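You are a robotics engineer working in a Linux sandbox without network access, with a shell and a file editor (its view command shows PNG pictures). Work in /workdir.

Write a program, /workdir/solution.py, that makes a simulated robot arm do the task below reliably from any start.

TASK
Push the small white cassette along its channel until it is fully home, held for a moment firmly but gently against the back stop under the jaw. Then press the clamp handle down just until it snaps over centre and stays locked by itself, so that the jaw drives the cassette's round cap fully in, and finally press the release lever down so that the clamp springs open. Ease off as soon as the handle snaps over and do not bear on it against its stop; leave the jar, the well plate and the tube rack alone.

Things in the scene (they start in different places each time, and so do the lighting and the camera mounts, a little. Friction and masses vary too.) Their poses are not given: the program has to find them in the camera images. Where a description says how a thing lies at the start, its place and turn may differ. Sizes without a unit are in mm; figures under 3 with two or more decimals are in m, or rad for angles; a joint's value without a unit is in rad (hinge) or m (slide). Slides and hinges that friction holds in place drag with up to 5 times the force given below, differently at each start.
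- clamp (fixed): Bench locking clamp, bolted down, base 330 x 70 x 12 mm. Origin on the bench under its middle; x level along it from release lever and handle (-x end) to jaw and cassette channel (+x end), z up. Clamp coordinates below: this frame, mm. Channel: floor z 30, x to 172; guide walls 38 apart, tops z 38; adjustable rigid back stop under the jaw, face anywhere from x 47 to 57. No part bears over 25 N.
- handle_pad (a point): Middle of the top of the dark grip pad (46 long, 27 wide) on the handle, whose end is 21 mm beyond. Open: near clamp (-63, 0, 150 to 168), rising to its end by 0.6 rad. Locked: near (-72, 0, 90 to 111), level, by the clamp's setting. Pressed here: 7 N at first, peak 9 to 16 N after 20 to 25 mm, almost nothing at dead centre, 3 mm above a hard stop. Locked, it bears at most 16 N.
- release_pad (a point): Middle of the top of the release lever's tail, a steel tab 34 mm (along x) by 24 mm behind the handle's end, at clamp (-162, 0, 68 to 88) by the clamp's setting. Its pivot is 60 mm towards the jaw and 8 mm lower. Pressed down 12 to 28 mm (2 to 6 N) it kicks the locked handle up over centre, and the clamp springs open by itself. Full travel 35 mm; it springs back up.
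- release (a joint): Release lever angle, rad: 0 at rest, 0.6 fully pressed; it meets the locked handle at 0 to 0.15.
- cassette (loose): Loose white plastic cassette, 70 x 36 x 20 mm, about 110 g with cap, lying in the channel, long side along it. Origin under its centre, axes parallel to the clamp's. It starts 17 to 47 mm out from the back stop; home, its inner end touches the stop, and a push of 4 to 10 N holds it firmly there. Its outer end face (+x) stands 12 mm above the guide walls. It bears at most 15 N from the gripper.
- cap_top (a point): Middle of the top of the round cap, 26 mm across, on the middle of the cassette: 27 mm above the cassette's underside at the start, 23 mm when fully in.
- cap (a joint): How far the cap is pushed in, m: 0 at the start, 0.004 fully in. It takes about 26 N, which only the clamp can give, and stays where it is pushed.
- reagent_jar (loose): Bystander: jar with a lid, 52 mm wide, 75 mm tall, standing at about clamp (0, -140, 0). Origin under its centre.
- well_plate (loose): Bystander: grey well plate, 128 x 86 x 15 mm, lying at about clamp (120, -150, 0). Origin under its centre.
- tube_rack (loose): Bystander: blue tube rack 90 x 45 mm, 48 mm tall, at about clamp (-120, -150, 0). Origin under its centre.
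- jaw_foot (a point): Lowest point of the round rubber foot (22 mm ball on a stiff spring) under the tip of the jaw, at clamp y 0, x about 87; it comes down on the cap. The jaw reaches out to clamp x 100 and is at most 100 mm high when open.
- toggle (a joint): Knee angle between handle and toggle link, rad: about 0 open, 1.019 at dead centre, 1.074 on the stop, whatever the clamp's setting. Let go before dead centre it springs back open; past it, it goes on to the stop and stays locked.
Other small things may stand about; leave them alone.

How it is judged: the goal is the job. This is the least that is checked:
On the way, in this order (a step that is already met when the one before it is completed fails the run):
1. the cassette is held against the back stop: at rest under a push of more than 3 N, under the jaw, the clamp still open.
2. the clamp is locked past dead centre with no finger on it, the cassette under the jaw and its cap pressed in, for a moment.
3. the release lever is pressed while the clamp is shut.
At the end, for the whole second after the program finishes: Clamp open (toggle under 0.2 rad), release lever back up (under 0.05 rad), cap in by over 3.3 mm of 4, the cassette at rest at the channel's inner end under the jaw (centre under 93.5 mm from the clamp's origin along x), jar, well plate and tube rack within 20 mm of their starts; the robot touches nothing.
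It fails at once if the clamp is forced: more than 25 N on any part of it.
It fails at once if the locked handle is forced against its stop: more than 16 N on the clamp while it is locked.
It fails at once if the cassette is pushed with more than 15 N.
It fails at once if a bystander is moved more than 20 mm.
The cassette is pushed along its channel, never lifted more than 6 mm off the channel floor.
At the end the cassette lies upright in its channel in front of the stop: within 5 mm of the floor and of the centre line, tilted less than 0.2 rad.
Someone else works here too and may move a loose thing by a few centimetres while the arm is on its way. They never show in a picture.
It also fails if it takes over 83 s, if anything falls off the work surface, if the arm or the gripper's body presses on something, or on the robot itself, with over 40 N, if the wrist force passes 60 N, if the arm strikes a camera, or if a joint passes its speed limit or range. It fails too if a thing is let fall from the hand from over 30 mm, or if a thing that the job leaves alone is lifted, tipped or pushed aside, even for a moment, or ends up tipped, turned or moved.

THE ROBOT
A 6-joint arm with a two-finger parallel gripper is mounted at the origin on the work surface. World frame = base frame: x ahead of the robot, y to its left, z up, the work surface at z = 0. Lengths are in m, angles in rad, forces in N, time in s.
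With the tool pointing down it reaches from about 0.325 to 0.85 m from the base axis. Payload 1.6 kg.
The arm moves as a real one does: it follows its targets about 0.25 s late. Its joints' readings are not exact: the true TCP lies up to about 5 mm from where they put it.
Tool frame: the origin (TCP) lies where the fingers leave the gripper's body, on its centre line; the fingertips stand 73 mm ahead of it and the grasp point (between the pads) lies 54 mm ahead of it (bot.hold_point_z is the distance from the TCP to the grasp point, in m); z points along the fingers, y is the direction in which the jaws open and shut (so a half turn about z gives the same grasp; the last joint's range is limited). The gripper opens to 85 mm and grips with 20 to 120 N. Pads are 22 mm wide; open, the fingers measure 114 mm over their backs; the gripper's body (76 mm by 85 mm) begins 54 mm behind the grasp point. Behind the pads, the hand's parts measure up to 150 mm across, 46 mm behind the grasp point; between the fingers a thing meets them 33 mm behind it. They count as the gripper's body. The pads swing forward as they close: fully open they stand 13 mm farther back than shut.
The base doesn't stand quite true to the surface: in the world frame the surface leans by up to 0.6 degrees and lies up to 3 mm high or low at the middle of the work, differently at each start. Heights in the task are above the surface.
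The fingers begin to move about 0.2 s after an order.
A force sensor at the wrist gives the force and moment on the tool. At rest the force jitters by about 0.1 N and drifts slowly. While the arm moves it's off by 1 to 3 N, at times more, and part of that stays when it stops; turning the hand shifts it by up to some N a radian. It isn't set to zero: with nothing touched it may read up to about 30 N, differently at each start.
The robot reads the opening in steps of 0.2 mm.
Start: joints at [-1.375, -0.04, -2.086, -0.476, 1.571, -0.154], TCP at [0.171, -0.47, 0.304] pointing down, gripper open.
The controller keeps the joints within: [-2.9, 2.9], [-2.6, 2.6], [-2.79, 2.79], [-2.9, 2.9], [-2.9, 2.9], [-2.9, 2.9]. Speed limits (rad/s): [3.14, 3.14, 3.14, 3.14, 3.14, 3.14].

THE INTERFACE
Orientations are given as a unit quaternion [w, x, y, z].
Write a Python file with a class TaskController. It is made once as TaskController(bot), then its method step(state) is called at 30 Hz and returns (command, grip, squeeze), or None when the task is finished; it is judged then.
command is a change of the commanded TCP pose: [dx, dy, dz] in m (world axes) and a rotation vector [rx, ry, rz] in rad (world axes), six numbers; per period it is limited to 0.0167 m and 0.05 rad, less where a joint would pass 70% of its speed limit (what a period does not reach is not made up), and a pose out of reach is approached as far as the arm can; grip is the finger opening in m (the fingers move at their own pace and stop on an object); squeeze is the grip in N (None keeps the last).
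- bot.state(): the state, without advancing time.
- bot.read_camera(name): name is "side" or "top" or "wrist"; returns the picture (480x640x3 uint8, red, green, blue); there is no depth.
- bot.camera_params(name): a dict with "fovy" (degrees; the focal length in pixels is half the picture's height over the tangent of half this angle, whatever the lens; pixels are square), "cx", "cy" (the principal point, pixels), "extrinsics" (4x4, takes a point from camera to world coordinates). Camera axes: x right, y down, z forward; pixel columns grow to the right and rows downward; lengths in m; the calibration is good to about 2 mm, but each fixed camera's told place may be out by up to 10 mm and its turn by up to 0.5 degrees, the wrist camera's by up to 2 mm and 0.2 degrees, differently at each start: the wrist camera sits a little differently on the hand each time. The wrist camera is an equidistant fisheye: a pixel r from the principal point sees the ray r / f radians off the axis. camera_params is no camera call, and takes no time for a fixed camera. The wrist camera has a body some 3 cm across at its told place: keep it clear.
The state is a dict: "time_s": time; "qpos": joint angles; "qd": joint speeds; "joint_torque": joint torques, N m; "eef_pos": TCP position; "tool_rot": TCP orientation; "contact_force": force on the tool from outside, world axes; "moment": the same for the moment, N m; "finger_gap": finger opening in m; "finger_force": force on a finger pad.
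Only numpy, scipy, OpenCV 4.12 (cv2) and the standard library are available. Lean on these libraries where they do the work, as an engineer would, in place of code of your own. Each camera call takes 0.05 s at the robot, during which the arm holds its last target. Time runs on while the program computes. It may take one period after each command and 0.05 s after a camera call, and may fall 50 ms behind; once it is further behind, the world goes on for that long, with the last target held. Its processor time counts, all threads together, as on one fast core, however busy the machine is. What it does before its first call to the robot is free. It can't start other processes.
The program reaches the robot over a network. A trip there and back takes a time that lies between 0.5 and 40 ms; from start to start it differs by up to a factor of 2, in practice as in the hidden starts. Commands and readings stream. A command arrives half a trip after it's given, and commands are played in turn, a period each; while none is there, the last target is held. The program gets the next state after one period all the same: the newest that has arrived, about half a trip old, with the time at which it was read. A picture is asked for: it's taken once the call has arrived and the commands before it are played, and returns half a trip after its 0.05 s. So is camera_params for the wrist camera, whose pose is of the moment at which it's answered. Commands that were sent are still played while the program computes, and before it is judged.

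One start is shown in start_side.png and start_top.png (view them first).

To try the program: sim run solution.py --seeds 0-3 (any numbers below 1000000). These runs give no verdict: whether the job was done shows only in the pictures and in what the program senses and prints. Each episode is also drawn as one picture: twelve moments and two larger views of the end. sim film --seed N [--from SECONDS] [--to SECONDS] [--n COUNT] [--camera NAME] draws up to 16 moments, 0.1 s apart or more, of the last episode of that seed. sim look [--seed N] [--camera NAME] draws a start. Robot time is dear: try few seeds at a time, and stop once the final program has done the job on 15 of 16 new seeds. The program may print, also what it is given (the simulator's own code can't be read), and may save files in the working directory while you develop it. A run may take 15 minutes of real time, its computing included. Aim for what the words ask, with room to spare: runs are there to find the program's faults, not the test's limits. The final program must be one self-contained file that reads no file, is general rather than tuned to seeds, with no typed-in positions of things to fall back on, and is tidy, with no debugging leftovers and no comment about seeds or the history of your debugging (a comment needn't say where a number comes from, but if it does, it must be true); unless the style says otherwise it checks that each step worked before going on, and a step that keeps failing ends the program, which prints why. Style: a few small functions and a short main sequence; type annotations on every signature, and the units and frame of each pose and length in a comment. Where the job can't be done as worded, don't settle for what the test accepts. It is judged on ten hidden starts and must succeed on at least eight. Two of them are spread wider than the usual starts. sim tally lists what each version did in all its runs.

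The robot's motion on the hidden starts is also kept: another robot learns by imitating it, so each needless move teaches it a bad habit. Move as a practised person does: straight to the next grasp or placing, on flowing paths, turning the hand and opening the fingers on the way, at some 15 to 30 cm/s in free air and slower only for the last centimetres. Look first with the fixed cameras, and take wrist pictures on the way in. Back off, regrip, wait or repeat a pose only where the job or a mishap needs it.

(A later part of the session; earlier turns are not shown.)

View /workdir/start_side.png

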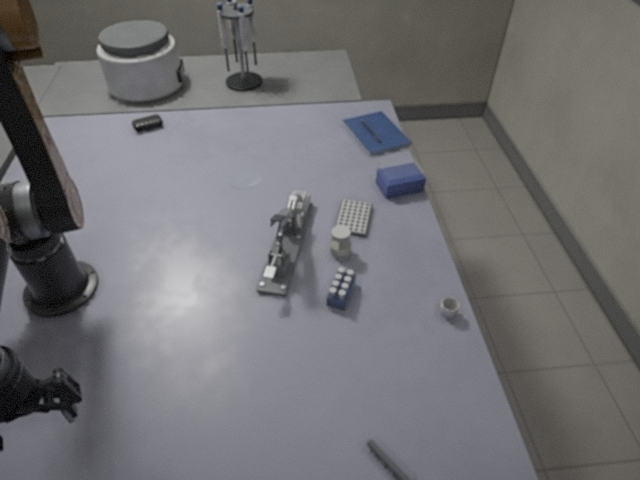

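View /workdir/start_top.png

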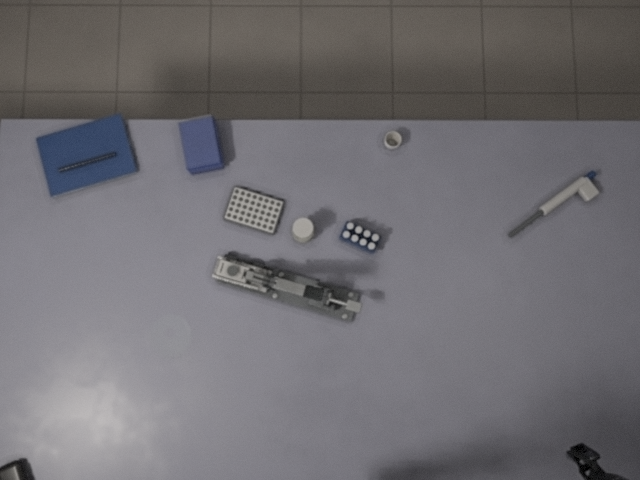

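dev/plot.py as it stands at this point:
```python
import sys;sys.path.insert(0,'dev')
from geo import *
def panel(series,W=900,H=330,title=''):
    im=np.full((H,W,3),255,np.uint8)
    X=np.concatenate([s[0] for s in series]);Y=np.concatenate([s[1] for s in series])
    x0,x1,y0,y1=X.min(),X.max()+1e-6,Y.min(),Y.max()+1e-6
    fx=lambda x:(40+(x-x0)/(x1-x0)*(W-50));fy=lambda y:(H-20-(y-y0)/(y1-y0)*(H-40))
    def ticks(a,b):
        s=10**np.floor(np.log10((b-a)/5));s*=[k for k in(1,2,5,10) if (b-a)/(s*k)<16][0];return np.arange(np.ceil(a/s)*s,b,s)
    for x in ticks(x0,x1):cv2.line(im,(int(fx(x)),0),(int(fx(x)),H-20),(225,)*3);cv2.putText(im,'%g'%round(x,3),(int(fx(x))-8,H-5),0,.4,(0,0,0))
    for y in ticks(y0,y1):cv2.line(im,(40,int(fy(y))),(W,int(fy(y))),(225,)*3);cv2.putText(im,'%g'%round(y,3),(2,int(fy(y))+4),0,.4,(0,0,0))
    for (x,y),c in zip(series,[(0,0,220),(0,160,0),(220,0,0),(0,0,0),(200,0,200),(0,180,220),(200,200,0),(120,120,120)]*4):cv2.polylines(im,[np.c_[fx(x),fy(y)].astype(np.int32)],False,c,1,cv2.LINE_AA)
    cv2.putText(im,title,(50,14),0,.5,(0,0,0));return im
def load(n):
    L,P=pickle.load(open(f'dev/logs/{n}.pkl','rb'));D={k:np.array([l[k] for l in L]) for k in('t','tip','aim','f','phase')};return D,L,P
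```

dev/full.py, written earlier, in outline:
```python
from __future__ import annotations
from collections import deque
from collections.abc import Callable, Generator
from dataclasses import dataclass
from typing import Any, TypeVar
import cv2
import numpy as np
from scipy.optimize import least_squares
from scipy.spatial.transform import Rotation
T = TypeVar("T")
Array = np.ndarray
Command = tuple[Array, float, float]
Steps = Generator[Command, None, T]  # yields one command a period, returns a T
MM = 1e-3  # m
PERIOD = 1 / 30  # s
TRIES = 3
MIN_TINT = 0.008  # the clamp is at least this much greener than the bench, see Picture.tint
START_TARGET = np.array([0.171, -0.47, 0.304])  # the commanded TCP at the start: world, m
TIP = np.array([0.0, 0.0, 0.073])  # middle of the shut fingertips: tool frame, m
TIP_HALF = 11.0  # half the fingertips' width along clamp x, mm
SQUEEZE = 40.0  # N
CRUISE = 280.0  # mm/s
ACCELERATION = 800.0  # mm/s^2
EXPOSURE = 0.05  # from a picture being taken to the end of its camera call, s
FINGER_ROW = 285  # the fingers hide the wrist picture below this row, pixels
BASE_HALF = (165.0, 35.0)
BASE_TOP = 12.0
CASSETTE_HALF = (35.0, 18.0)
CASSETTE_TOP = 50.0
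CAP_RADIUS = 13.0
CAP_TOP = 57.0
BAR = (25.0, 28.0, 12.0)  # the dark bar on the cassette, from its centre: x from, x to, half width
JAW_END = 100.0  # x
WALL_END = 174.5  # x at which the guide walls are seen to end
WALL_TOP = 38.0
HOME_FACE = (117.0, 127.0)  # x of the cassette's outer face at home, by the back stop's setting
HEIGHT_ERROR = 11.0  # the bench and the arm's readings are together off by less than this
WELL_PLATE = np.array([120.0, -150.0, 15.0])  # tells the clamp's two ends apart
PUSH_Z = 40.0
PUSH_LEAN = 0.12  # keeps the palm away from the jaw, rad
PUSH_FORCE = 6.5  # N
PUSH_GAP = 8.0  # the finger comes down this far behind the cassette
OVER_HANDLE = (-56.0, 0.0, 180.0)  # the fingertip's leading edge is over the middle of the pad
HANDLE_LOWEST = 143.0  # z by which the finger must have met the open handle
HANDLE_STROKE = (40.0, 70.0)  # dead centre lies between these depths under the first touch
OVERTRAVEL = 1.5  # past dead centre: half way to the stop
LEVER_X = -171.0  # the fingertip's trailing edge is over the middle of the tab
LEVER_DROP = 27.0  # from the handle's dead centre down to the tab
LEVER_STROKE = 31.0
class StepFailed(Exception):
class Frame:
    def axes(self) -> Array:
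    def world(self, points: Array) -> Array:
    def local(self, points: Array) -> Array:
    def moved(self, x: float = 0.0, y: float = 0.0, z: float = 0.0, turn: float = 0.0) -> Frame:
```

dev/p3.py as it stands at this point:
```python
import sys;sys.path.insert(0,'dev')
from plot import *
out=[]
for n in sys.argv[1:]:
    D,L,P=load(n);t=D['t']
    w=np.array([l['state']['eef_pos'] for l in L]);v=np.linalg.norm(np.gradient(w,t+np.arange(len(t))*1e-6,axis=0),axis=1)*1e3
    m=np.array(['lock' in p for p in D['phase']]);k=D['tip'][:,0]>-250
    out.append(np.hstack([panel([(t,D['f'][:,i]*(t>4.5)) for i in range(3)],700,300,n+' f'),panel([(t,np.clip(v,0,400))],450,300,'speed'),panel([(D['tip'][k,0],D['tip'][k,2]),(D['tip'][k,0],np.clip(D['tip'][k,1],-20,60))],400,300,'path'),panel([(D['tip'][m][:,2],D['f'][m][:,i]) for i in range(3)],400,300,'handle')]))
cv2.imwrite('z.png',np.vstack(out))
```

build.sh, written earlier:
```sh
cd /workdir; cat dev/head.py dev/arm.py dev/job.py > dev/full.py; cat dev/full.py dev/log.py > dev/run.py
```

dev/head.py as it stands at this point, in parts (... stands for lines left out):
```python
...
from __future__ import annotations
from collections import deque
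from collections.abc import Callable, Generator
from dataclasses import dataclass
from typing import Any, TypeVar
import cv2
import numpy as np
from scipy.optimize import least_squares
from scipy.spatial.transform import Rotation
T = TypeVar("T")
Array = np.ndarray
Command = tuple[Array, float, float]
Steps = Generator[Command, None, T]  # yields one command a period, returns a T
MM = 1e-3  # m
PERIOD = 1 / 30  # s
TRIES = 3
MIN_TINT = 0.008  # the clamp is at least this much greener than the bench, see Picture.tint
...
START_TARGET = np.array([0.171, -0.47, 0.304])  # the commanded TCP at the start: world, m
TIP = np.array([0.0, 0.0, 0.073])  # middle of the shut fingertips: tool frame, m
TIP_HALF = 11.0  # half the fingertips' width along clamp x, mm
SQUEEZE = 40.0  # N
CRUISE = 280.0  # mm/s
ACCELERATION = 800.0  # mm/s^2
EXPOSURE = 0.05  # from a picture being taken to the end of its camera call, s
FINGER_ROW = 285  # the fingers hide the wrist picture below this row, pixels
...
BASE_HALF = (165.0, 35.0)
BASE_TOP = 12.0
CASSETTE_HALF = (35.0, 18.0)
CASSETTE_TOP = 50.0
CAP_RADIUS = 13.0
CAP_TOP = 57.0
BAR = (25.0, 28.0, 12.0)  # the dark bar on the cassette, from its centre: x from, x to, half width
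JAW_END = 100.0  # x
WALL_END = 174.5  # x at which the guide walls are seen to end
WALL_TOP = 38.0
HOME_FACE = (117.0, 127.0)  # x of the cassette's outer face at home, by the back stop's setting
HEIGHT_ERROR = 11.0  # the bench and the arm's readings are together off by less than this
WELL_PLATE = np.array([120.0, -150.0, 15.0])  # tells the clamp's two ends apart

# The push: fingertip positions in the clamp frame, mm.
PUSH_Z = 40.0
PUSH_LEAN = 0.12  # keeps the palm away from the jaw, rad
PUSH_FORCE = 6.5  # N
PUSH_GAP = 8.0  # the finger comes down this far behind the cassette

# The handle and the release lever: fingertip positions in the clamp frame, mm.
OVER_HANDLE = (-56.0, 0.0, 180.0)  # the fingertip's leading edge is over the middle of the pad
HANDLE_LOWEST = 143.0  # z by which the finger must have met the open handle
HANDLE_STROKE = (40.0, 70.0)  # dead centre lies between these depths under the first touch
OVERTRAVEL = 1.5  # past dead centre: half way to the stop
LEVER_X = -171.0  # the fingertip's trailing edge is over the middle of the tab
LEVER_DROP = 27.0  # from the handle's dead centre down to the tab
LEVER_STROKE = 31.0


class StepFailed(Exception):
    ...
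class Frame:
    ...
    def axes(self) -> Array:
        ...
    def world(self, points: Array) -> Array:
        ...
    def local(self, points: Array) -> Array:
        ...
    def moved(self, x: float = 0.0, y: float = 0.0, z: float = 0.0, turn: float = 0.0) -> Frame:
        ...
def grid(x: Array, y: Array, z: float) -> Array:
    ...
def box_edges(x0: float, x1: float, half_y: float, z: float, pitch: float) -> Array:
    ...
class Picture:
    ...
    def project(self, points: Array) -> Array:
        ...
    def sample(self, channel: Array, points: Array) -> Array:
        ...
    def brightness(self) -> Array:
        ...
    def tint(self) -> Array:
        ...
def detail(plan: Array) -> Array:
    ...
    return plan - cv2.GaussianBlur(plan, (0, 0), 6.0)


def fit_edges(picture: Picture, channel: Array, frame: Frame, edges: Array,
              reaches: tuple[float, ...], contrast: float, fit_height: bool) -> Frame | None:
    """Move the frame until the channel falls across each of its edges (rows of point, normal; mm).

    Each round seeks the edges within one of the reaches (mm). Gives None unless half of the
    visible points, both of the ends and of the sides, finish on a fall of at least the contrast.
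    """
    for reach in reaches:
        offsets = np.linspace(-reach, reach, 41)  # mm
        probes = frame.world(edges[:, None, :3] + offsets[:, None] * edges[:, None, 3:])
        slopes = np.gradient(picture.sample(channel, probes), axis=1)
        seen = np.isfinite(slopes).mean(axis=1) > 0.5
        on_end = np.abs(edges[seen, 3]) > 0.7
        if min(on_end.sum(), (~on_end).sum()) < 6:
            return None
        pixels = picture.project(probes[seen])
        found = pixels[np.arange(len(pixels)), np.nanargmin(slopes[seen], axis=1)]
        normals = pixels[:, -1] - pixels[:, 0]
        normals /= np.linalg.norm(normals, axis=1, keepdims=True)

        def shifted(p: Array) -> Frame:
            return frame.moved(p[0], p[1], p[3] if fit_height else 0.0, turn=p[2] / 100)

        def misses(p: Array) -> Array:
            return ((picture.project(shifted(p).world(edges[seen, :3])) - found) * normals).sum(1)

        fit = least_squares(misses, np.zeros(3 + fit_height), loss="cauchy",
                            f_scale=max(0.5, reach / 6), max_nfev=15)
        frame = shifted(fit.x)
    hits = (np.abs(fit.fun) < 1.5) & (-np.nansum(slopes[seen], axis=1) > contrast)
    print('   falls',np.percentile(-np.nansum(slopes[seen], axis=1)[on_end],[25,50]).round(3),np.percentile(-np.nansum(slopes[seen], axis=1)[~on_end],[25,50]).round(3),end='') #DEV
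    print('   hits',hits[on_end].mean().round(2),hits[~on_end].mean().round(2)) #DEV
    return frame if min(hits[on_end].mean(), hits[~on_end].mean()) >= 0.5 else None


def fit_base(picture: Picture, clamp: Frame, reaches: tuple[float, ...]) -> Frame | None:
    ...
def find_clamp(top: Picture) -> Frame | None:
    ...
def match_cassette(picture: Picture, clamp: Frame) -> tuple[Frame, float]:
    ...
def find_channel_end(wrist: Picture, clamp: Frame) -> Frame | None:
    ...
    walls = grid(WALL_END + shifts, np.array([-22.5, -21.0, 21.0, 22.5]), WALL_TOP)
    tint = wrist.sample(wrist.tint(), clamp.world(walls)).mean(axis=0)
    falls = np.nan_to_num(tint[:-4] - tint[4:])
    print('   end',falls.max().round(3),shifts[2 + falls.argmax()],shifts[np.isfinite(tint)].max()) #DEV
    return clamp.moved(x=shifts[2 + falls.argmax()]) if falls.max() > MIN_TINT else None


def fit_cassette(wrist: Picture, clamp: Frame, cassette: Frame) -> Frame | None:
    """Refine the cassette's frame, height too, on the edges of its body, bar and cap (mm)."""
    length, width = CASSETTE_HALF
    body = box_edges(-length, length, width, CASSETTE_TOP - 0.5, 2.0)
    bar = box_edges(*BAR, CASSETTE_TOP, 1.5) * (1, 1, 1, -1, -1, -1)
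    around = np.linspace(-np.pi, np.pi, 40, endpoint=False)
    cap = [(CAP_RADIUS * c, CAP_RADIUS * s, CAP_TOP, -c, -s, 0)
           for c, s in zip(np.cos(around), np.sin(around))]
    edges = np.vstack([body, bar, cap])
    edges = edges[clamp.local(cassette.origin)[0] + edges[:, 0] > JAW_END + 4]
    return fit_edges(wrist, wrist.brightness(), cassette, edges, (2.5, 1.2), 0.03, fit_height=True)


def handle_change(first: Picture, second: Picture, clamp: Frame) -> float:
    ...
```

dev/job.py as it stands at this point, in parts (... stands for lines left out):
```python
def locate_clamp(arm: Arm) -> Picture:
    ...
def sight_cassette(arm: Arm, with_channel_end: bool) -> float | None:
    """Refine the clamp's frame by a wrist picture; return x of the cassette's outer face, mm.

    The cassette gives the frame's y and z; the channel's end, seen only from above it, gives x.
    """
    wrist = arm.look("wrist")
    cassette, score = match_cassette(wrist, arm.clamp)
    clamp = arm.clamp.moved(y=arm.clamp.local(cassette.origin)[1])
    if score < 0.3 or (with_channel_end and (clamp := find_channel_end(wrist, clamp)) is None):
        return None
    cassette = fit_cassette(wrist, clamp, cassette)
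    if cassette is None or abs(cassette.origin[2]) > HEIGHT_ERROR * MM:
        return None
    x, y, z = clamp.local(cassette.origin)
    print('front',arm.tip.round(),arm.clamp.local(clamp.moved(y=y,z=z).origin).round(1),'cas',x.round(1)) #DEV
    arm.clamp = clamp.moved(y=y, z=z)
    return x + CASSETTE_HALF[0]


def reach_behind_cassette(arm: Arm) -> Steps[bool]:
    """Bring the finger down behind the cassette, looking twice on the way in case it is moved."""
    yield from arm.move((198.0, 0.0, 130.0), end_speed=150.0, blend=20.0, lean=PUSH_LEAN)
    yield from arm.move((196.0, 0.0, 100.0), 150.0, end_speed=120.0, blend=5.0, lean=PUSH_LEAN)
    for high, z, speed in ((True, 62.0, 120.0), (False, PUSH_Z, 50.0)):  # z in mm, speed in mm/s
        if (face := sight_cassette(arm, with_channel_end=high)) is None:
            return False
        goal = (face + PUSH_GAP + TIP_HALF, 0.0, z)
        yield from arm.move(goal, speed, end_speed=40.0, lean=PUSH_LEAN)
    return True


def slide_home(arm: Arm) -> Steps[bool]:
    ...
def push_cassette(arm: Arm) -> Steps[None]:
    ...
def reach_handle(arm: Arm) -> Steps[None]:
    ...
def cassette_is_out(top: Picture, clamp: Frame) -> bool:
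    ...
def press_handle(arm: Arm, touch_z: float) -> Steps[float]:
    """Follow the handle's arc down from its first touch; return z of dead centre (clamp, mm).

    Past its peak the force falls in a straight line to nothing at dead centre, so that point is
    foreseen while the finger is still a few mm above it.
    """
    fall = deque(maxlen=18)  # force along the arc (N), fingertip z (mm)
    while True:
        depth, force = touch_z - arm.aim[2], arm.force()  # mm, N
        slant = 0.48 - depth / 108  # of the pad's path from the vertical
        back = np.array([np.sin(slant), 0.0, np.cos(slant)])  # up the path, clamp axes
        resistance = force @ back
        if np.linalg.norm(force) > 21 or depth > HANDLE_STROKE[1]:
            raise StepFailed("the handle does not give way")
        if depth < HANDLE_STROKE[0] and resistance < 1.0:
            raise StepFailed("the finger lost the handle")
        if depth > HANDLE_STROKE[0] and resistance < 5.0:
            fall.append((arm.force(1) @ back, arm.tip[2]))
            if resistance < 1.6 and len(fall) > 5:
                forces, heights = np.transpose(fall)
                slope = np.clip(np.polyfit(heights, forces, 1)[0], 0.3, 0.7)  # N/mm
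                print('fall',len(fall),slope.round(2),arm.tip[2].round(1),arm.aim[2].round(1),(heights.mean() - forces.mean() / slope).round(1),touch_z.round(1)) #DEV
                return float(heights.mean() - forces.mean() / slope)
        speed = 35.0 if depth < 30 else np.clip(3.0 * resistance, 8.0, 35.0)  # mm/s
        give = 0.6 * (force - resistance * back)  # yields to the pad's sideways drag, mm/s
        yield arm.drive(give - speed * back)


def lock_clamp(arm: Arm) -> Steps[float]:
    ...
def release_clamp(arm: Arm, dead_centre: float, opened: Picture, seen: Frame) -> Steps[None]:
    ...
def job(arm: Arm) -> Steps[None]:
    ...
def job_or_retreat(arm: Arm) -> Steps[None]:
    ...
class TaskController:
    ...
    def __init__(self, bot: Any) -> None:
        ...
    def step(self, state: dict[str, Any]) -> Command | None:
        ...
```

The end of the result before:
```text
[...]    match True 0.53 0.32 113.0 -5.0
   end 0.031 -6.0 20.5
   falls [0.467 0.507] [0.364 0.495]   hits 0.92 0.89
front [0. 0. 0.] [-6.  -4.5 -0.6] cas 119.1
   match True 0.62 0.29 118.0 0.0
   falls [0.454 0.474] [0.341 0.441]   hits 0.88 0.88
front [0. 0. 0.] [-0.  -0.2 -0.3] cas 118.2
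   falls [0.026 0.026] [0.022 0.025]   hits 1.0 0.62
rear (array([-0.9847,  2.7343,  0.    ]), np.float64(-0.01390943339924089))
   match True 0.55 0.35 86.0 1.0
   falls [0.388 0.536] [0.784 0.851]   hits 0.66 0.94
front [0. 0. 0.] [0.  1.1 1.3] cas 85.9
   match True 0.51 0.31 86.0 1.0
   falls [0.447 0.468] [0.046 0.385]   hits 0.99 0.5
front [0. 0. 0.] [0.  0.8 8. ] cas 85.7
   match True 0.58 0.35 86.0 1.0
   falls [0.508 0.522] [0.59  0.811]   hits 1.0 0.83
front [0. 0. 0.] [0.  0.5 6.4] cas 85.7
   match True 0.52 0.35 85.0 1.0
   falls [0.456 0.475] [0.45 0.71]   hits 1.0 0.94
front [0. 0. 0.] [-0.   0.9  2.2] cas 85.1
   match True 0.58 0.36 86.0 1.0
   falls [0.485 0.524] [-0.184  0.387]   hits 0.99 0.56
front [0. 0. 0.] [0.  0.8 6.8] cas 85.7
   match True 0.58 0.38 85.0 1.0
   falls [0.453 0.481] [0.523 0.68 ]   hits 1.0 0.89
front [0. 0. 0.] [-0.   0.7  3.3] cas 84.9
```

```bash
cd /workdir; cat > dev/t6.py <<'E'
import sys,glob;sys.path.insert(0,'dev')
from plot import *
import full
from full import *
out=[]
for n in sys.argv[1:]:
    D,L,P=load(n);W=[p for p in P if p['name']=='wrist'];p=W[2];c=Frame(*L[p['n']+1]['clamp'])
    q=Picture(p['rgb'],p['params'],p['pose'],True)
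    t=np.repeat(np.clip(50+q.tint()*1500,0,255).astype(np.uint8)[...,None],3,2)
    r=[rect(im,dict(p['params'],extrinsics=p['pose']),c.origin,c.axes[:,0],12,(-190,30),(-50,50),4) for im in (p['rgb'],t)]
    for a in r: cv2.rectangle(a,(100,60),(900,340),(0,0,255))
    out.append(np.hstack(r))
cv2.imwrite('z.png',np.vstack(out))
E
python3 dev/t6.py 003 004 005
cat > dev/t7.py <<'E'
import sys,glob,io,contextlib;sys.path.insert(0,'dev')
from plot import *
import full
from full import *
for n in sys.argv[1:]:
    D,L,P=load(n);W=[p for p in P if p['name']=='wrist']
    for p in (W[:2] if n!='005' else W[:2]+W[3:9]):
        q=Picture(p['rgb'],p['params'],p['pose'],True);c=Frame(*W[1]['clamp']);c=c.moved(z=-c.origin[2]*1e3);res=[]
        with contextlib.redirect_stdout(io.StringIO()):
            k,_=match_cassette(q,c);x=c.local(k.origin)[0]
            for u in (-40,-13,-5,5,15):
                full.JAW_END=x+u-4;f=fit_cassette(q,c,k);res.append(f and round(float(f.origin[2]*1e3),1))
        print(n,round(x),res)
E
python3 dev/t7.py 000 001 002 003 004 005
```

View /workdir/z.png

```text
000 122 [2.0, 2.2, 2.1, 2.5, 1.2]
000 122 [3.9, 4.4, 4.7, 5.0, 6.1]
001 109 [-1.0, 1.3, 1.6, 1.8, 2.6]
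001 108 [-0.7, -0.4, 0.3, -0.2, -0.3]
002 108 [-0.9, 1.4, 0.6, 0.4, 0.3]
002 108 [-1.1, -0.3, 0.5, 0.6, 4.3]
003 126 [0.9, 0.7, 0.5, 1.6, 0.7]
003 126 [-0.4, -0.7, -0.2, 0.2, 0.7]
004 120 [-1.6, -1.9, -3.4, -2.0, -1.1]
004 119 [-2.7, -2.8, -2.4, -1.3, -2.0]
005 119 [-0.2, -0.4, -0.5, -0.1, 2.6]
005 118 [-0.9, -0.9, -0.6, 0.4, -0.2]
005 86 [-1.2, -0.3, 0.1, -0.4, 0.1]
005 86 [0.1, 0.6, 0.5, 1.1, 7.3]
005 86 [0.1, 1.1, 1.8, 2.1, 3.9]
005 85 [0.4, 0.2, 0.1, 0.3, 0.8]
005 86 [0.4, -0.4, 0.2, 0.9, 11.0]
005 85 [1.5, 1.2, 1.2, 2.4, 1.6]
```

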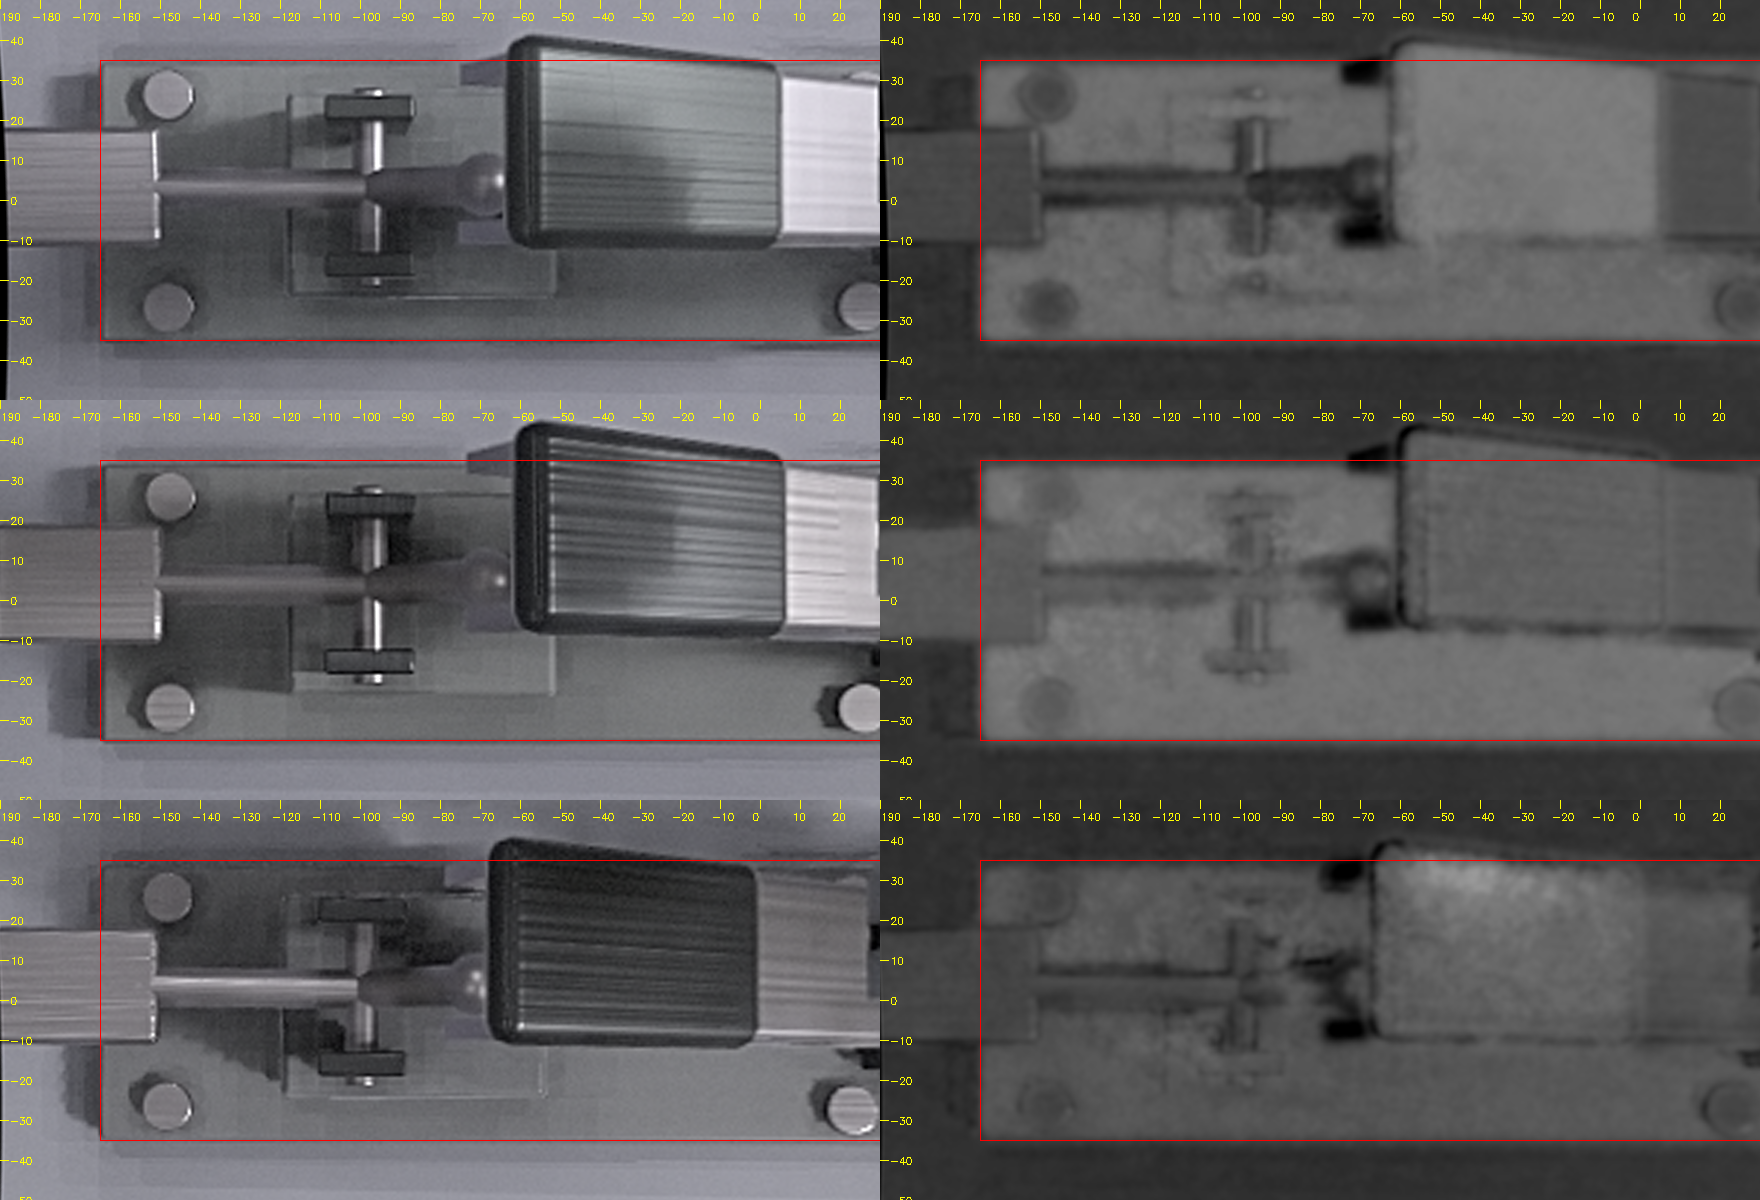

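```bash
cd /workdir; python3 - <<'E'
s=open('dev/head.py').read()
s=s.replace("    edges = edges[clamp.local(cassette.origin)[0] + edges[:, 0] > JAW_END + 4]\n","    edges = edges[edges[:, 0] >= -CAP_RADIUS]  # the jaw may hide the inner end\n")
s=s.replace("JAW_END = 100.0  # x\n","").replace("def fit_cassette(wrist: Picture, clamp: Frame, cassette: Frame)","def fit_cassette(wrist: Picture, cassette: Frame)")
s=s.replace("hits[~on_end].mean()) >= 0.5","hits[~on_end].mean()) >= 0.4").replace("Gives None unless half of the\n","Gives None unless 40% of the\n")
open('dev/head.py','w').write(s)
s=open('dev/job.py').read()
s=s.replace("fit_cassette(wrist, clamp, cassette)","fit_cassette(wrist, cassette)")
s=s.replace("arm.move((198.0, 0.0, 130.0), end_speed=150.0, blend=20.0","arm.move((200.0, 0.0, 140.0), end_speed=150.0, blend=20.0").replace("arm.move((196.0, 0.0, 100.0), 150.0","arm.move((198.0, 0.0, 108.0), 150.0")
open('dev/job.py','w').write(s)
E
sh dev/build.sh; cat dev/full.py dev/fault.py dev/log.py > dev/runf.py; sim run dev/runf.py --seeds 6 | grep -v -e falls ; python3 dev/p3.py 006
```

View /workdir/z.png

```text
seed 6: ran (28.37 s, 0.12 s of it while the program computed)
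  peaks (forces smoothed over 0.04 s; joint_speed as a share of its limit): {'wrist_N': 11.76, 'joint_speed': 0.27}
  printed:
    top 0.024
       match False 0.56 0.34 125.0 -1.0
       match True 0.6 0.28 126.0 -3.0
       end 0.023 2.0 28.0
    front [191.   1. 133.] [ 2.  -4.2  4.3] cas 123.9
       match True 0.55 0.33 123.0 0.0
    front [184.   1.  75.] [-0.  -0.1 -0.4] cas 123.6
    home 127.41263682757932 [ 7.36388084 -1.39206266 -0.41134186]
    rear [-39.  -4. 184.] [-1.8  2.6  0. ] -0.0185
       match False 0.55 0.36 95.0 -1.0
       match True 0.52 0.29 96.0 0.0
       end 0.028 1.5 29.0
    front [192.   0. 131.] [ 1.5 -0.4 -0.8] cas 94.4
       match True 0.46 0.3 94.0 1.0
    front [160.  -0.  73.] [ 0.  -0.2  2. ] cas 94.1
    home 127.88894230361356 [ 7.57660686 -1.15186666  2.58626965]
    rear [-39.  -1. 183.] [-0.4  1.   0. ] 0.0037
       match False 0.55 0.37 95.0 0.0
    fall 11 0.44 108.7 106.8 106.8 163.3
    bottom 108.76900016582687 [-66.06629268   0.18438223 107.79180445] [-0.24503501 -1.10917751  0.99141214]
    lifted [-6.60261951e+01 -1.00108874e-01  1.19032914e+02] [-66.53115732  -0.13290497 130.65788905] [1.8419178  2.13883816 2.64513135]
    fall 18 0.3 108.6 107.2 102.9 163.3
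    bottom 100.67505073574536 [-66.49580524  -1.39232387 102.53896409] [-0.36298167  2.80382756  3.40521694]
    lifted [-66.32751021  -0.51118864 111.64661292] [-66.699959    -0.88521297 124.21740166] [-0.21504134 -0.07605726 -0.21468687]
    open 0.06366489082574844 0.008107136003673077
    open 0.010362622328102589 0.06318769603967667
    Done: cassette held home, clamp locked on it, then released.
    /workdir/dev/logs/006.pkl
seed 6 drawn, picture: /workdir/pics/film_9_6.png
1 run
```

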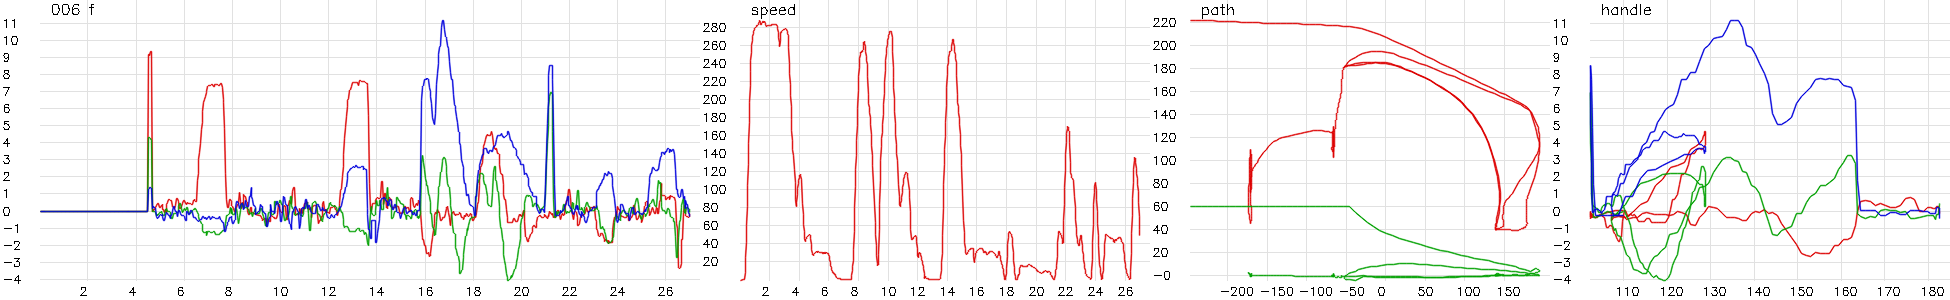

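```bash
cd /workdir; cat > dev/p4.py <<'E'
import sys;sys.path.insert(0,'dev')
from plot import *
S=[];S2=[]
for n in sys.argv[1:]:
    D,L,P=load(n);ph=D['phase'];z=D['tip'][:,2];f=np.array([(l['state']['contact_force']) for l in L])
    rel=np.where(np.array(['release' in p for p in ph])&(D['tip'][:,0]<-160))[0]
    fz=f[:,2];i0=[i for i in rel if z[i]<z[rel[0]]-3][0]
    base=np.median(fz[i0-4:i0+8]);it=[i for i in rel if i>i0+6 and min(fz[i:i+3])-base>.8][0];lt=(z[it]+z[it-1])/2
    m=np.where(np.array([('lock' in p or p=='handle') for p in ph])&(z<lt+24.1+18))[0]
    m=m[np.r_[np.diff(z[m])<0,False]]
    lk=np.array([('lock' in p or p=='handle') for p in ph])
    i=np.where(lk)[0][z[lk].argmin()]
    print(n,'lever',lt.round(1),'zmin-lever',(z[lk].min()-lt).round(2),'f at min',D['f'][i].round(1))
    zero=np.median([L[j]['f'][2]-np.median(fz[j-2:j+1]) for j in m]) if int(n)>4 else L[m[0]]['f'][2]-fz[m[0]]
    S.append((z[m]-lt-24.1,np.clip(fz[m]+zero,-1,7)))
cv2.imwrite('z.png',panel(S,1500,700,'red green blue black magenta'))
E
python3 dev/p4.py 001 002 003 004 006
```

View /workdir/z.png

```text
001 lever 78.2 zmin-lever 23.93 f at min [1.2 1.2 2.6]
002 lever 81.3 zmin-lever 24.26 f at min [0.1 2.  2.8]
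003 lever 81.7 zmin-lever 23.28 f at min [ 0.5 -0.4  0. ]
004 lever 77.7 zmin-lever 25.68 f at min [-0.1  0.1 -0.4]
006 lever 78.9 zmin-lever 23.32 f at min [-0.3  6.1  7.9]
```

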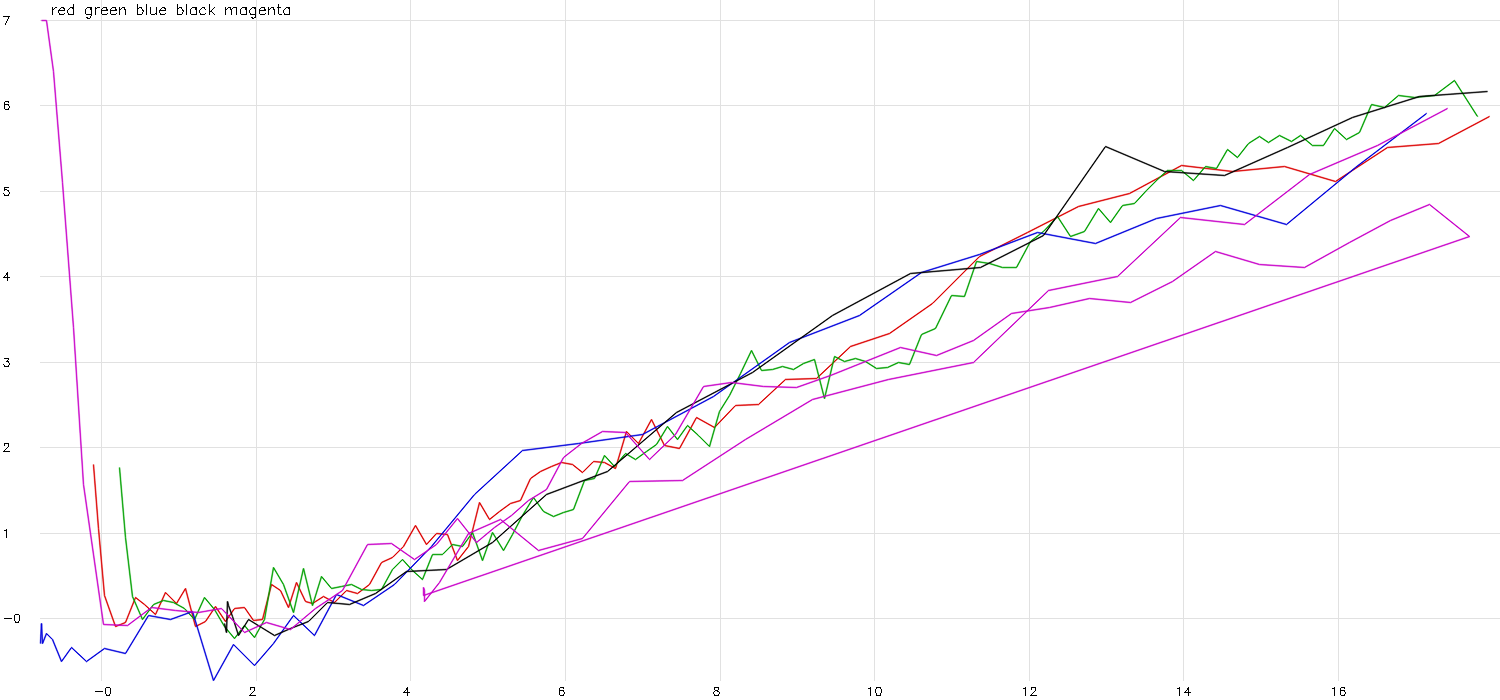

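```bash
cd /workdir; python3 - <<'E'
s=open('dev/job.py').read()
a=s.index('    fall = deque(maxlen=18)');b=s.index('        speed = 35.0 if depth < 30')
s=s[:a]+'''    forecasts = deque(maxlen=6)  # of dead centre's z, mm
    least = np.inf  # force along the arc late in the stroke, N
    while True:
        depth, force = touch_z - arm.aim[2], arm.force()  # mm, N
        slant = 0.48 - depth / 108  # of the pad's path from the vertical
        back = np.array([np.sin(slant), 0.0, np.cos(slant)])  # up the path, clamp axes
        resistance = force @ back  # N
        forecasts.append(arm.tip[2] - arm.force(1) @ back / HANDLE_FALL)
        if np.linalg.norm(force) > 21 or depth > HANDLE_STROKE[1]:
            raise StepFailed("the handle does not give way")
        if resistance < 1.3:
            if depth < HANDLE_STROKE[0]:
                raise StepFailed("the finger lost the handle")
            print('fall',np.round(forecasts,1),arm.tip[2].round(1),arm.aim[2].round(1),touch_z.round(1)) #DEV
            return float(np.mean(forecasts))
        if depth > HANDLE_STROKE[0]:
            least = min(least, resistance)
            if least < 2.5 and resistance > least + 2.5:  # already on the stop
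                return arm.tip[2] + 2 * OVERTRAVEL
'''+s[b:]
open('dev/job.py','w').write(s)
s=open('dev/head.py').read()
s=s.replace("OVERTRAVEL = 1.5 ","HANDLE_FALL = 0.47  # how the handle's force falls off just before dead centre, N/mm\nOVERTRAVEL = 1.6 ").replace("half way to the stop","about half way to the stop")
open('dev/head.py','w').write(s)
E
sh dev/build.sh; sim run dev/run.py --seeds 7-10 | grep -v -e 'falls' ; python3 dev/p3.py $(ls dev/logs | tail -4 | sed s/.pkl//); cp z.png z3.png;  python3 dev/p4.py $(ls dev/logs | tail -4 | sed s/.pkl//)
```

View /workdir/z3.png

```text
seed 7: ran (17.96 s, 0.11 s of it while the program computed)
  peaks (forces smoothed over 0.04 s; joint_speed as a share of its limit): {'wrist_N': 11.08, 'joint_speed': 0.34}
  printed:
    top 0.039
       match False 0.61 0.3 109.0 -1.0
       match True 0.64 0.26 112.0 -3.0
       end 0.024 1.0 28.0
    front [192.   2. 132.] [ 1.  -3.6  0.6] cas 110.2
       match True 0.61 0.26 110.0 0.0
    front [176.   1.  76.] [-0.  -0.2  0.2] cas 109.4
    home 120.0507271014497 [ 8.29885274 -1.22456441 -0.05814416]
    rear [-40.  -4. 182.] [-0.8  1.8  0. ] -0.0173
       match False 0.44 0.39 87.0 -1.0
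    fall [112.2 112.9 112.3 112.3 112.2 112.3] 114.5 113.0 169.1
    bottom 110.77191549022031 [-64.76314571  -2.30448866 111.05764654] [-0.14754589 -0.12826751 -0.05813825]
    lifted [-66.25892514  -2.12695432 121.39708735] [-66.46746049  -2.39862104 132.86253505] [-0.45493502 -0.60975096 -0.38192493]
    open 0.02294168621301651 0.09844422340393066
    Done: cassette held home, clamp locked on it, then released.
    /workdir/dev/logs/007.pkl
seed 8: ran (17.49 s, 0.12 s of it while the program computed)
  peaks (forces smoothed over 0.04 s; joint_speed as a share of its limit): {'wrist_N': 11.92, 'joint_speed': 0.27}
  printed:
    top 0.032
       match False 0.39 0.33 120.0 -3.0
       match True 0.51 0.36 122.0 -3.0
       end 0.032 3.0 27.5
    front [191.   3. 133.] [ 3.  -3.3  0.1] cas 119.1
       match True 0.6 0.29 118.0 0.0
    front [181.   1.  76.] [-0.  -0.1 -1.5] cas 118.0
    home 125.01076409688454 [ 7.86660632 -1.52703229 -0.48510243]
    rear [-37.  -4. 183.] [-2.7  3.1  0. ] -0.0147
       match False 0.43 0.36 93.0 -3.0
    fall [105.3 106.2 105.1 105.9 106.7 106.7] 107.5 105.4 161.0
    bottom 104.39221949479138 [-64.34478751  -1.62356215 104.62158123] [-0.03760311 -0.07233138  0.16841726]
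    lifted [-64.6826214   -1.39991978 114.60250842] [-64.0407758   -1.5241266  126.28110838] [-0.36160102 -0.03866054 -0.07310096]
    open 0.025339433923363686 0.13029716908931732
    Done: cassette held home, clamp locked on it, then released.
    /workdir/dev/logs/009.pkl
seed 9: ran (18.07 s, 0.12 s of it while the program computed)
  peaks (forces smoothed over 0.04 s; joint_speed as a share of its limit): {'wrist_N': 10.95, 'joint_speed': 0.24}
  printed:
    top 0.031
       match False 0.54 0.41 128.0 -3.0
       match True 0.56 0.29 123.0 8.0
       end 0.023 -5.0 29.0
    front [192.   1. 133.] [-5.   8.5  1.4] cas 128.3
       match True 0.58 0.28 127.0 0.0
    front [189.  -3.  75.] [-0.   0.1 -1.5] cas 127.7
    home 125.52993696566182 [ 7.42293964 -1.22725036 -0.56835838]
    rear [-38.  -3. 183.] [-2.2  2.4  0. ] -0.0084
       match False 0.42 0.42 137.0 4.0
    fall [113.9 113.1 113.4 113.  113.2 113.3] 115.1 113.6 173.2
    bottom 111.72696188496782 [-66.44605264  -2.28779989 111.97230512] [-0.25203248 -0.04234995  0.11789981]
    lifted [-66.32890026  -1.9047007  121.87580087] [-66.31927465  -2.03116804 133.8200946 ] [ 0.14845419  0.09111715 -0.31341971]
    open 0.023294024169445038 0.10690578073263168
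    Done: cassette held home, clamp locked on it, then released.
    /workdir/dev/logs/010.pkl
seed 10: ran (18.15 s, 0.12 s of it while the program computed)
  peaks (forces smoothed over 0.04 s; joint_speed as a share of its limit): {'wrist_N': 12.89, 'joint_speed': 0.3}
  printed:
    top 0.029
       match False 0.6 0.33 124.0 -3.0
       match True 0.65 0.34 121.0 -7.0
       end 0.024 -3.0 28.5
    front [192.   1. 132.] [-3.  -7.   0.8] cas 124.2
       match True 0.71 0.28 124.0 0.0
    front [186.   2.  76.] [-0.   0.2 -0.8] cas 124.1
    home 121.58805371319511 [ 7.35657677 -1.36371518 -0.54004323]
    rear [-38.  -3. 184.] [-0.9  1.9  0. ] -0.0147
       match False 0.53 0.41 89.0 -3.0
    fall [ 98.1  99.6 100.4 100.9 101.2 101.1] 102.7 99.5 152.8
    bottom 98.58365503300543 [-63.43386802   0.35103409  98.86586465] [ 0.12946025 -0.26640645  0.27271381]
    lifted [-63.39405477   0.83199721 108.8364008 ] [-63.15516777   0.55881199 120.7694996 ] [ 0.39011278 -0.42593277  0.19942106]
    open 0.01370240654796362 0.09310268610715866
    Done: cassette held home, clamp locked on it, then released.
    /workdir/dev/logs/008.pkl
seed 7 drawn, picture: /workdir/pics/film_13_7.png
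seed 8 drawn, picture: /workdir/pics/film_13_8.png
seed 9 drawn, picture: /workdir/pics/film_13_9.png
seed 10 drawn, picture: /workdir/pics/film_13_10.png
4 run
007 lever 86.2 zmin-lever 24.78 f at min [-0. -0.  0.]
008 lever 75.5 zmin-lever 23.22 f at min [ 0.4 -0.5  0.1]
009 lever 78.2 zmin-lever 26.23 f at min [-0.2 -0.   0. ]
010 lever 87.8 zmin-lever 23.94 f at min [-0.4  0.1  0. ]
```

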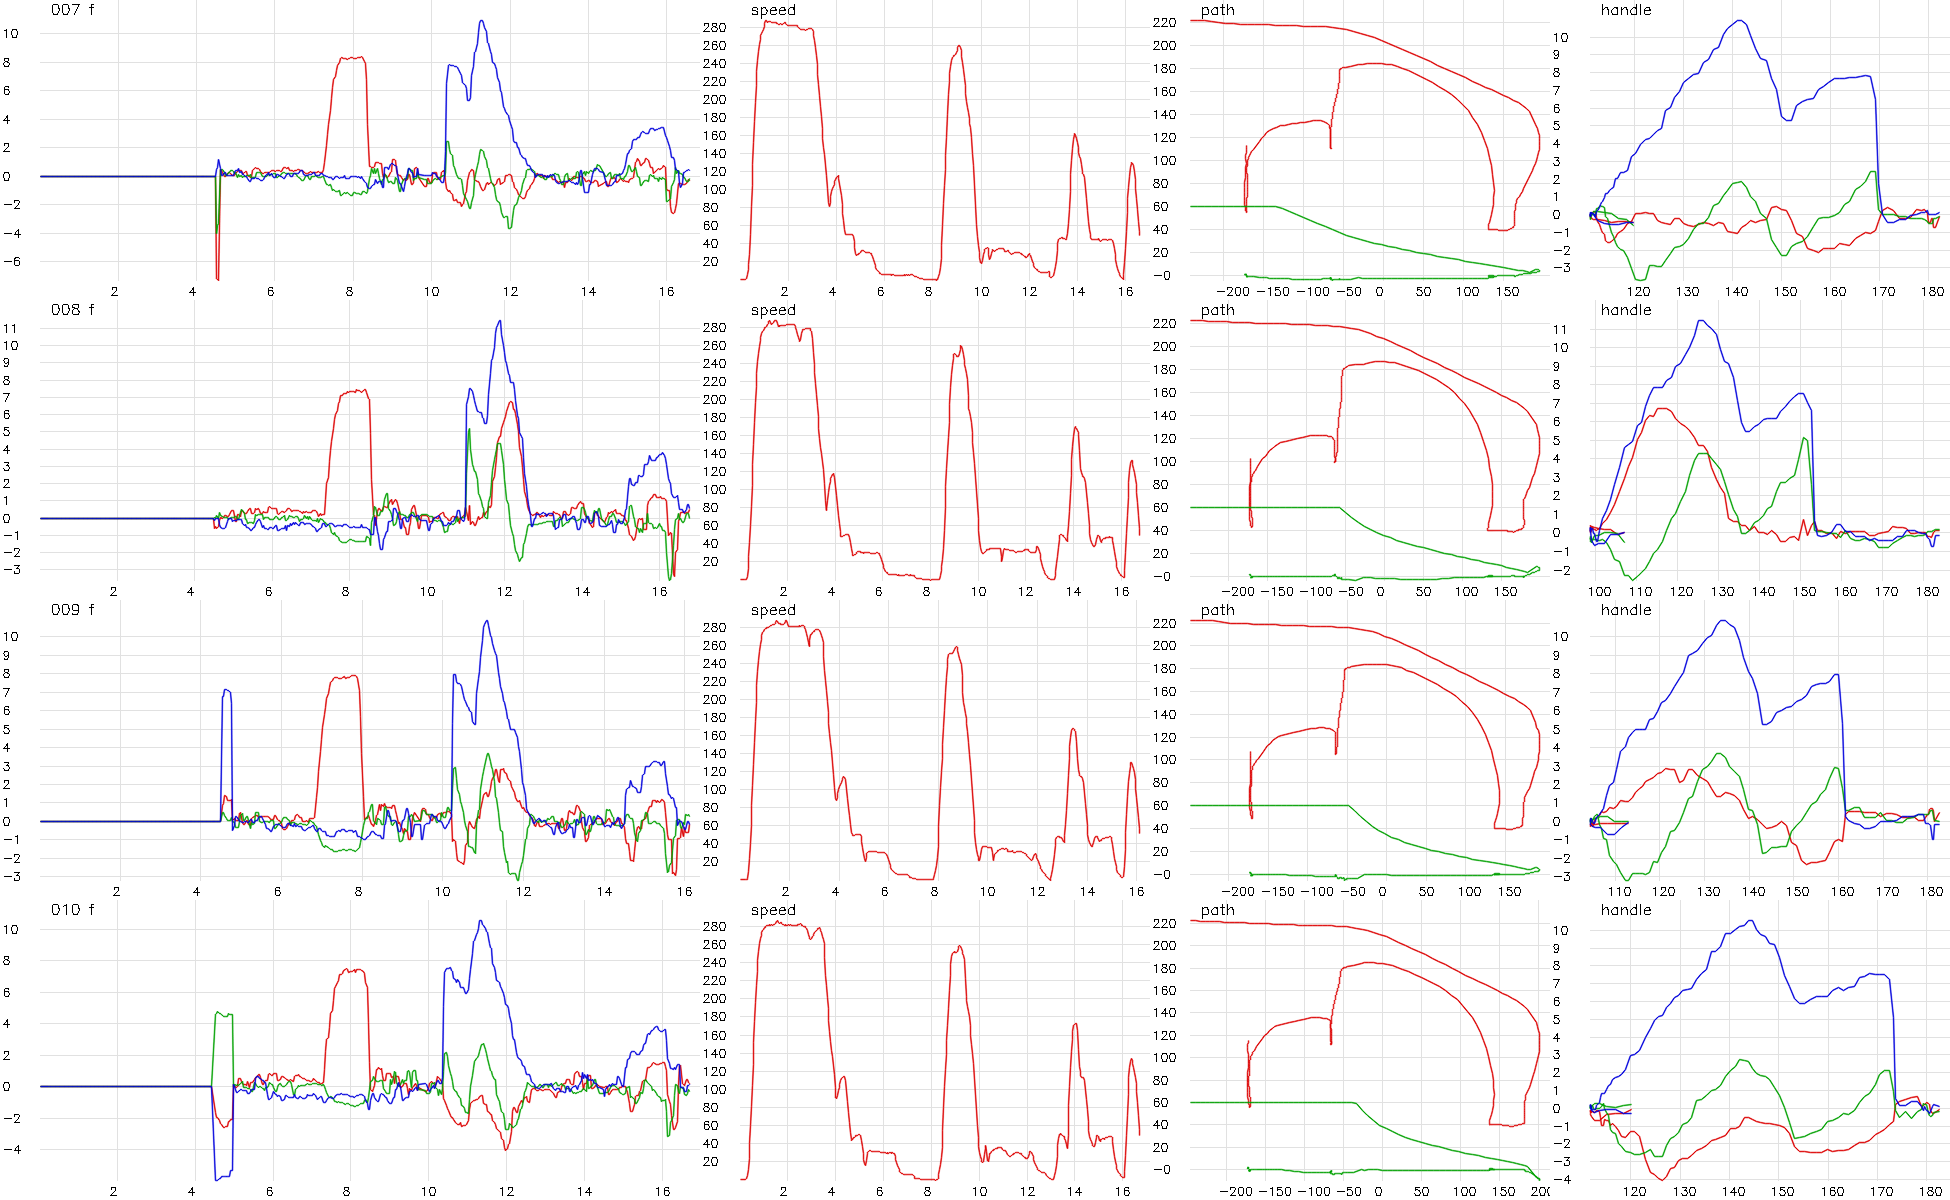

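```bash
cd /workdir; cat > dev/t8.py <<'E'
import sys,glob,io,contextlib;sys.path.insert(0,'dev')
from plot import *
from full import *
def prof(pic,clamp,blur,u0,w):
    u, v = np.meshgrid(np.arange(u0, 38.0), np.arange(-w, w+1.))
    dark = (np.hypot(u, v) < CAP_RADIUS) | (u > 35)| (np.abs(v)>18)
    dark |= (u >= BAR[0]) & (u <= BAR[1]) & (np.abs(v) <= BAR[2])
    x, y = np.arange(55.0, 235.0), np.arange(-w-5, w+6.0)
    plan = pic.sample(pic.brightness(), clamp.world(grid(x, y, CASSETTE_TOP)))
    t=(~dark).astype(np.float32)
    if blur:t=cv2.GaussianBlur(t,(0,0),blur)
    s=cv2.matchTemplate(detail(plan), detail(t), cv2.TM_CCOEFF_NORMED).max(0);c=x[:len(s)]-u0
    return s[(c>78)&(c<98)].max(),s[(c>102)].max()
R={}
for n in ['%03d'%i for i in range(11)]:
    D,L,P=load(n);T=[Picture(p['rgb'],p['params'],p['pose'],False) for p in P if p['name']=='top'];c=Frame(*P[1]['clamp'])
    for k in [(0,-14,17),(2,-14,17),(2,-20,17),(2.5,-14,15)]:
        R.setdefault(k,[]).append(prof(T[0],c,*k)+prof(T[1],c,*k))
for k,r in R.items(): print(k);print(np.round(np.array(r).T,2))
E
python3 dev/t8.py
```

```text
(0, -14, 17)
[[0.11 0.22 0.23 0.2  0.13 0.19 0.13 0.22 0.16 0.25 0.17]
 [0.61 0.65 0.36 0.62 0.56 0.59 0.56 0.62 0.6  0.37 0.53]
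 [0.52 0.48 0.39 0.48 0.41 0.37 0.55 0.42 0.51 0.41 0.4 ]
 [0.31 0.3  0.26 0.27 0.27 0.24 0.26 0.26 0.27 0.25 0.36]]
(2, -14, 17)
[[0.13 0.31 0.32 0.27 0.18 0.31 0.17 0.3  0.22 0.33 0.23]
 [0.76 0.77 0.49 0.78 0.71 0.72 0.7  0.76 0.74 0.5  0.64]
 [0.67 0.61 0.45 0.58 0.47 0.43 0.69 0.48 0.64 0.48 0.46]
 [0.37 0.41 0.37 0.33 0.37 0.33 0.37 0.32 0.35 0.33 0.41]]
(2, -20, 17)
[[0.12 0.28 0.27 0.25 0.2  0.22 0.16 0.22 0.19 0.33 0.22]
 [0.77 0.79 0.57 0.79 0.63 0.71 0.73 0.81 0.76 0.48 0.68]
 [0.6  0.53 0.35 0.52 0.42 0.39 0.62 0.44 0.56 0.41 0.4 ]
 [0.38 0.38 0.33 0.29 0.32 0.29 0.35 0.31 0.35 0.34 0.33]]
(2.5, -14, 15)
[[0.17 0.45 0.31 0.28 0.12 0.36 0.23 0.27 0.31 0.33 0.19]
 [0.77 0.8  0.48 0.78 0.72 0.72 0.73 0.77 0.77 0.52 0.64]
 [0.67 0.64 0.36 0.55 0.42 0.42 0.7  0.42 0.63 0.45 0.43]
 [0.41 0.39 0.42 0.38 0.41 0.37 0.42 0.38 0.4  0.39 0.4 ]]
```

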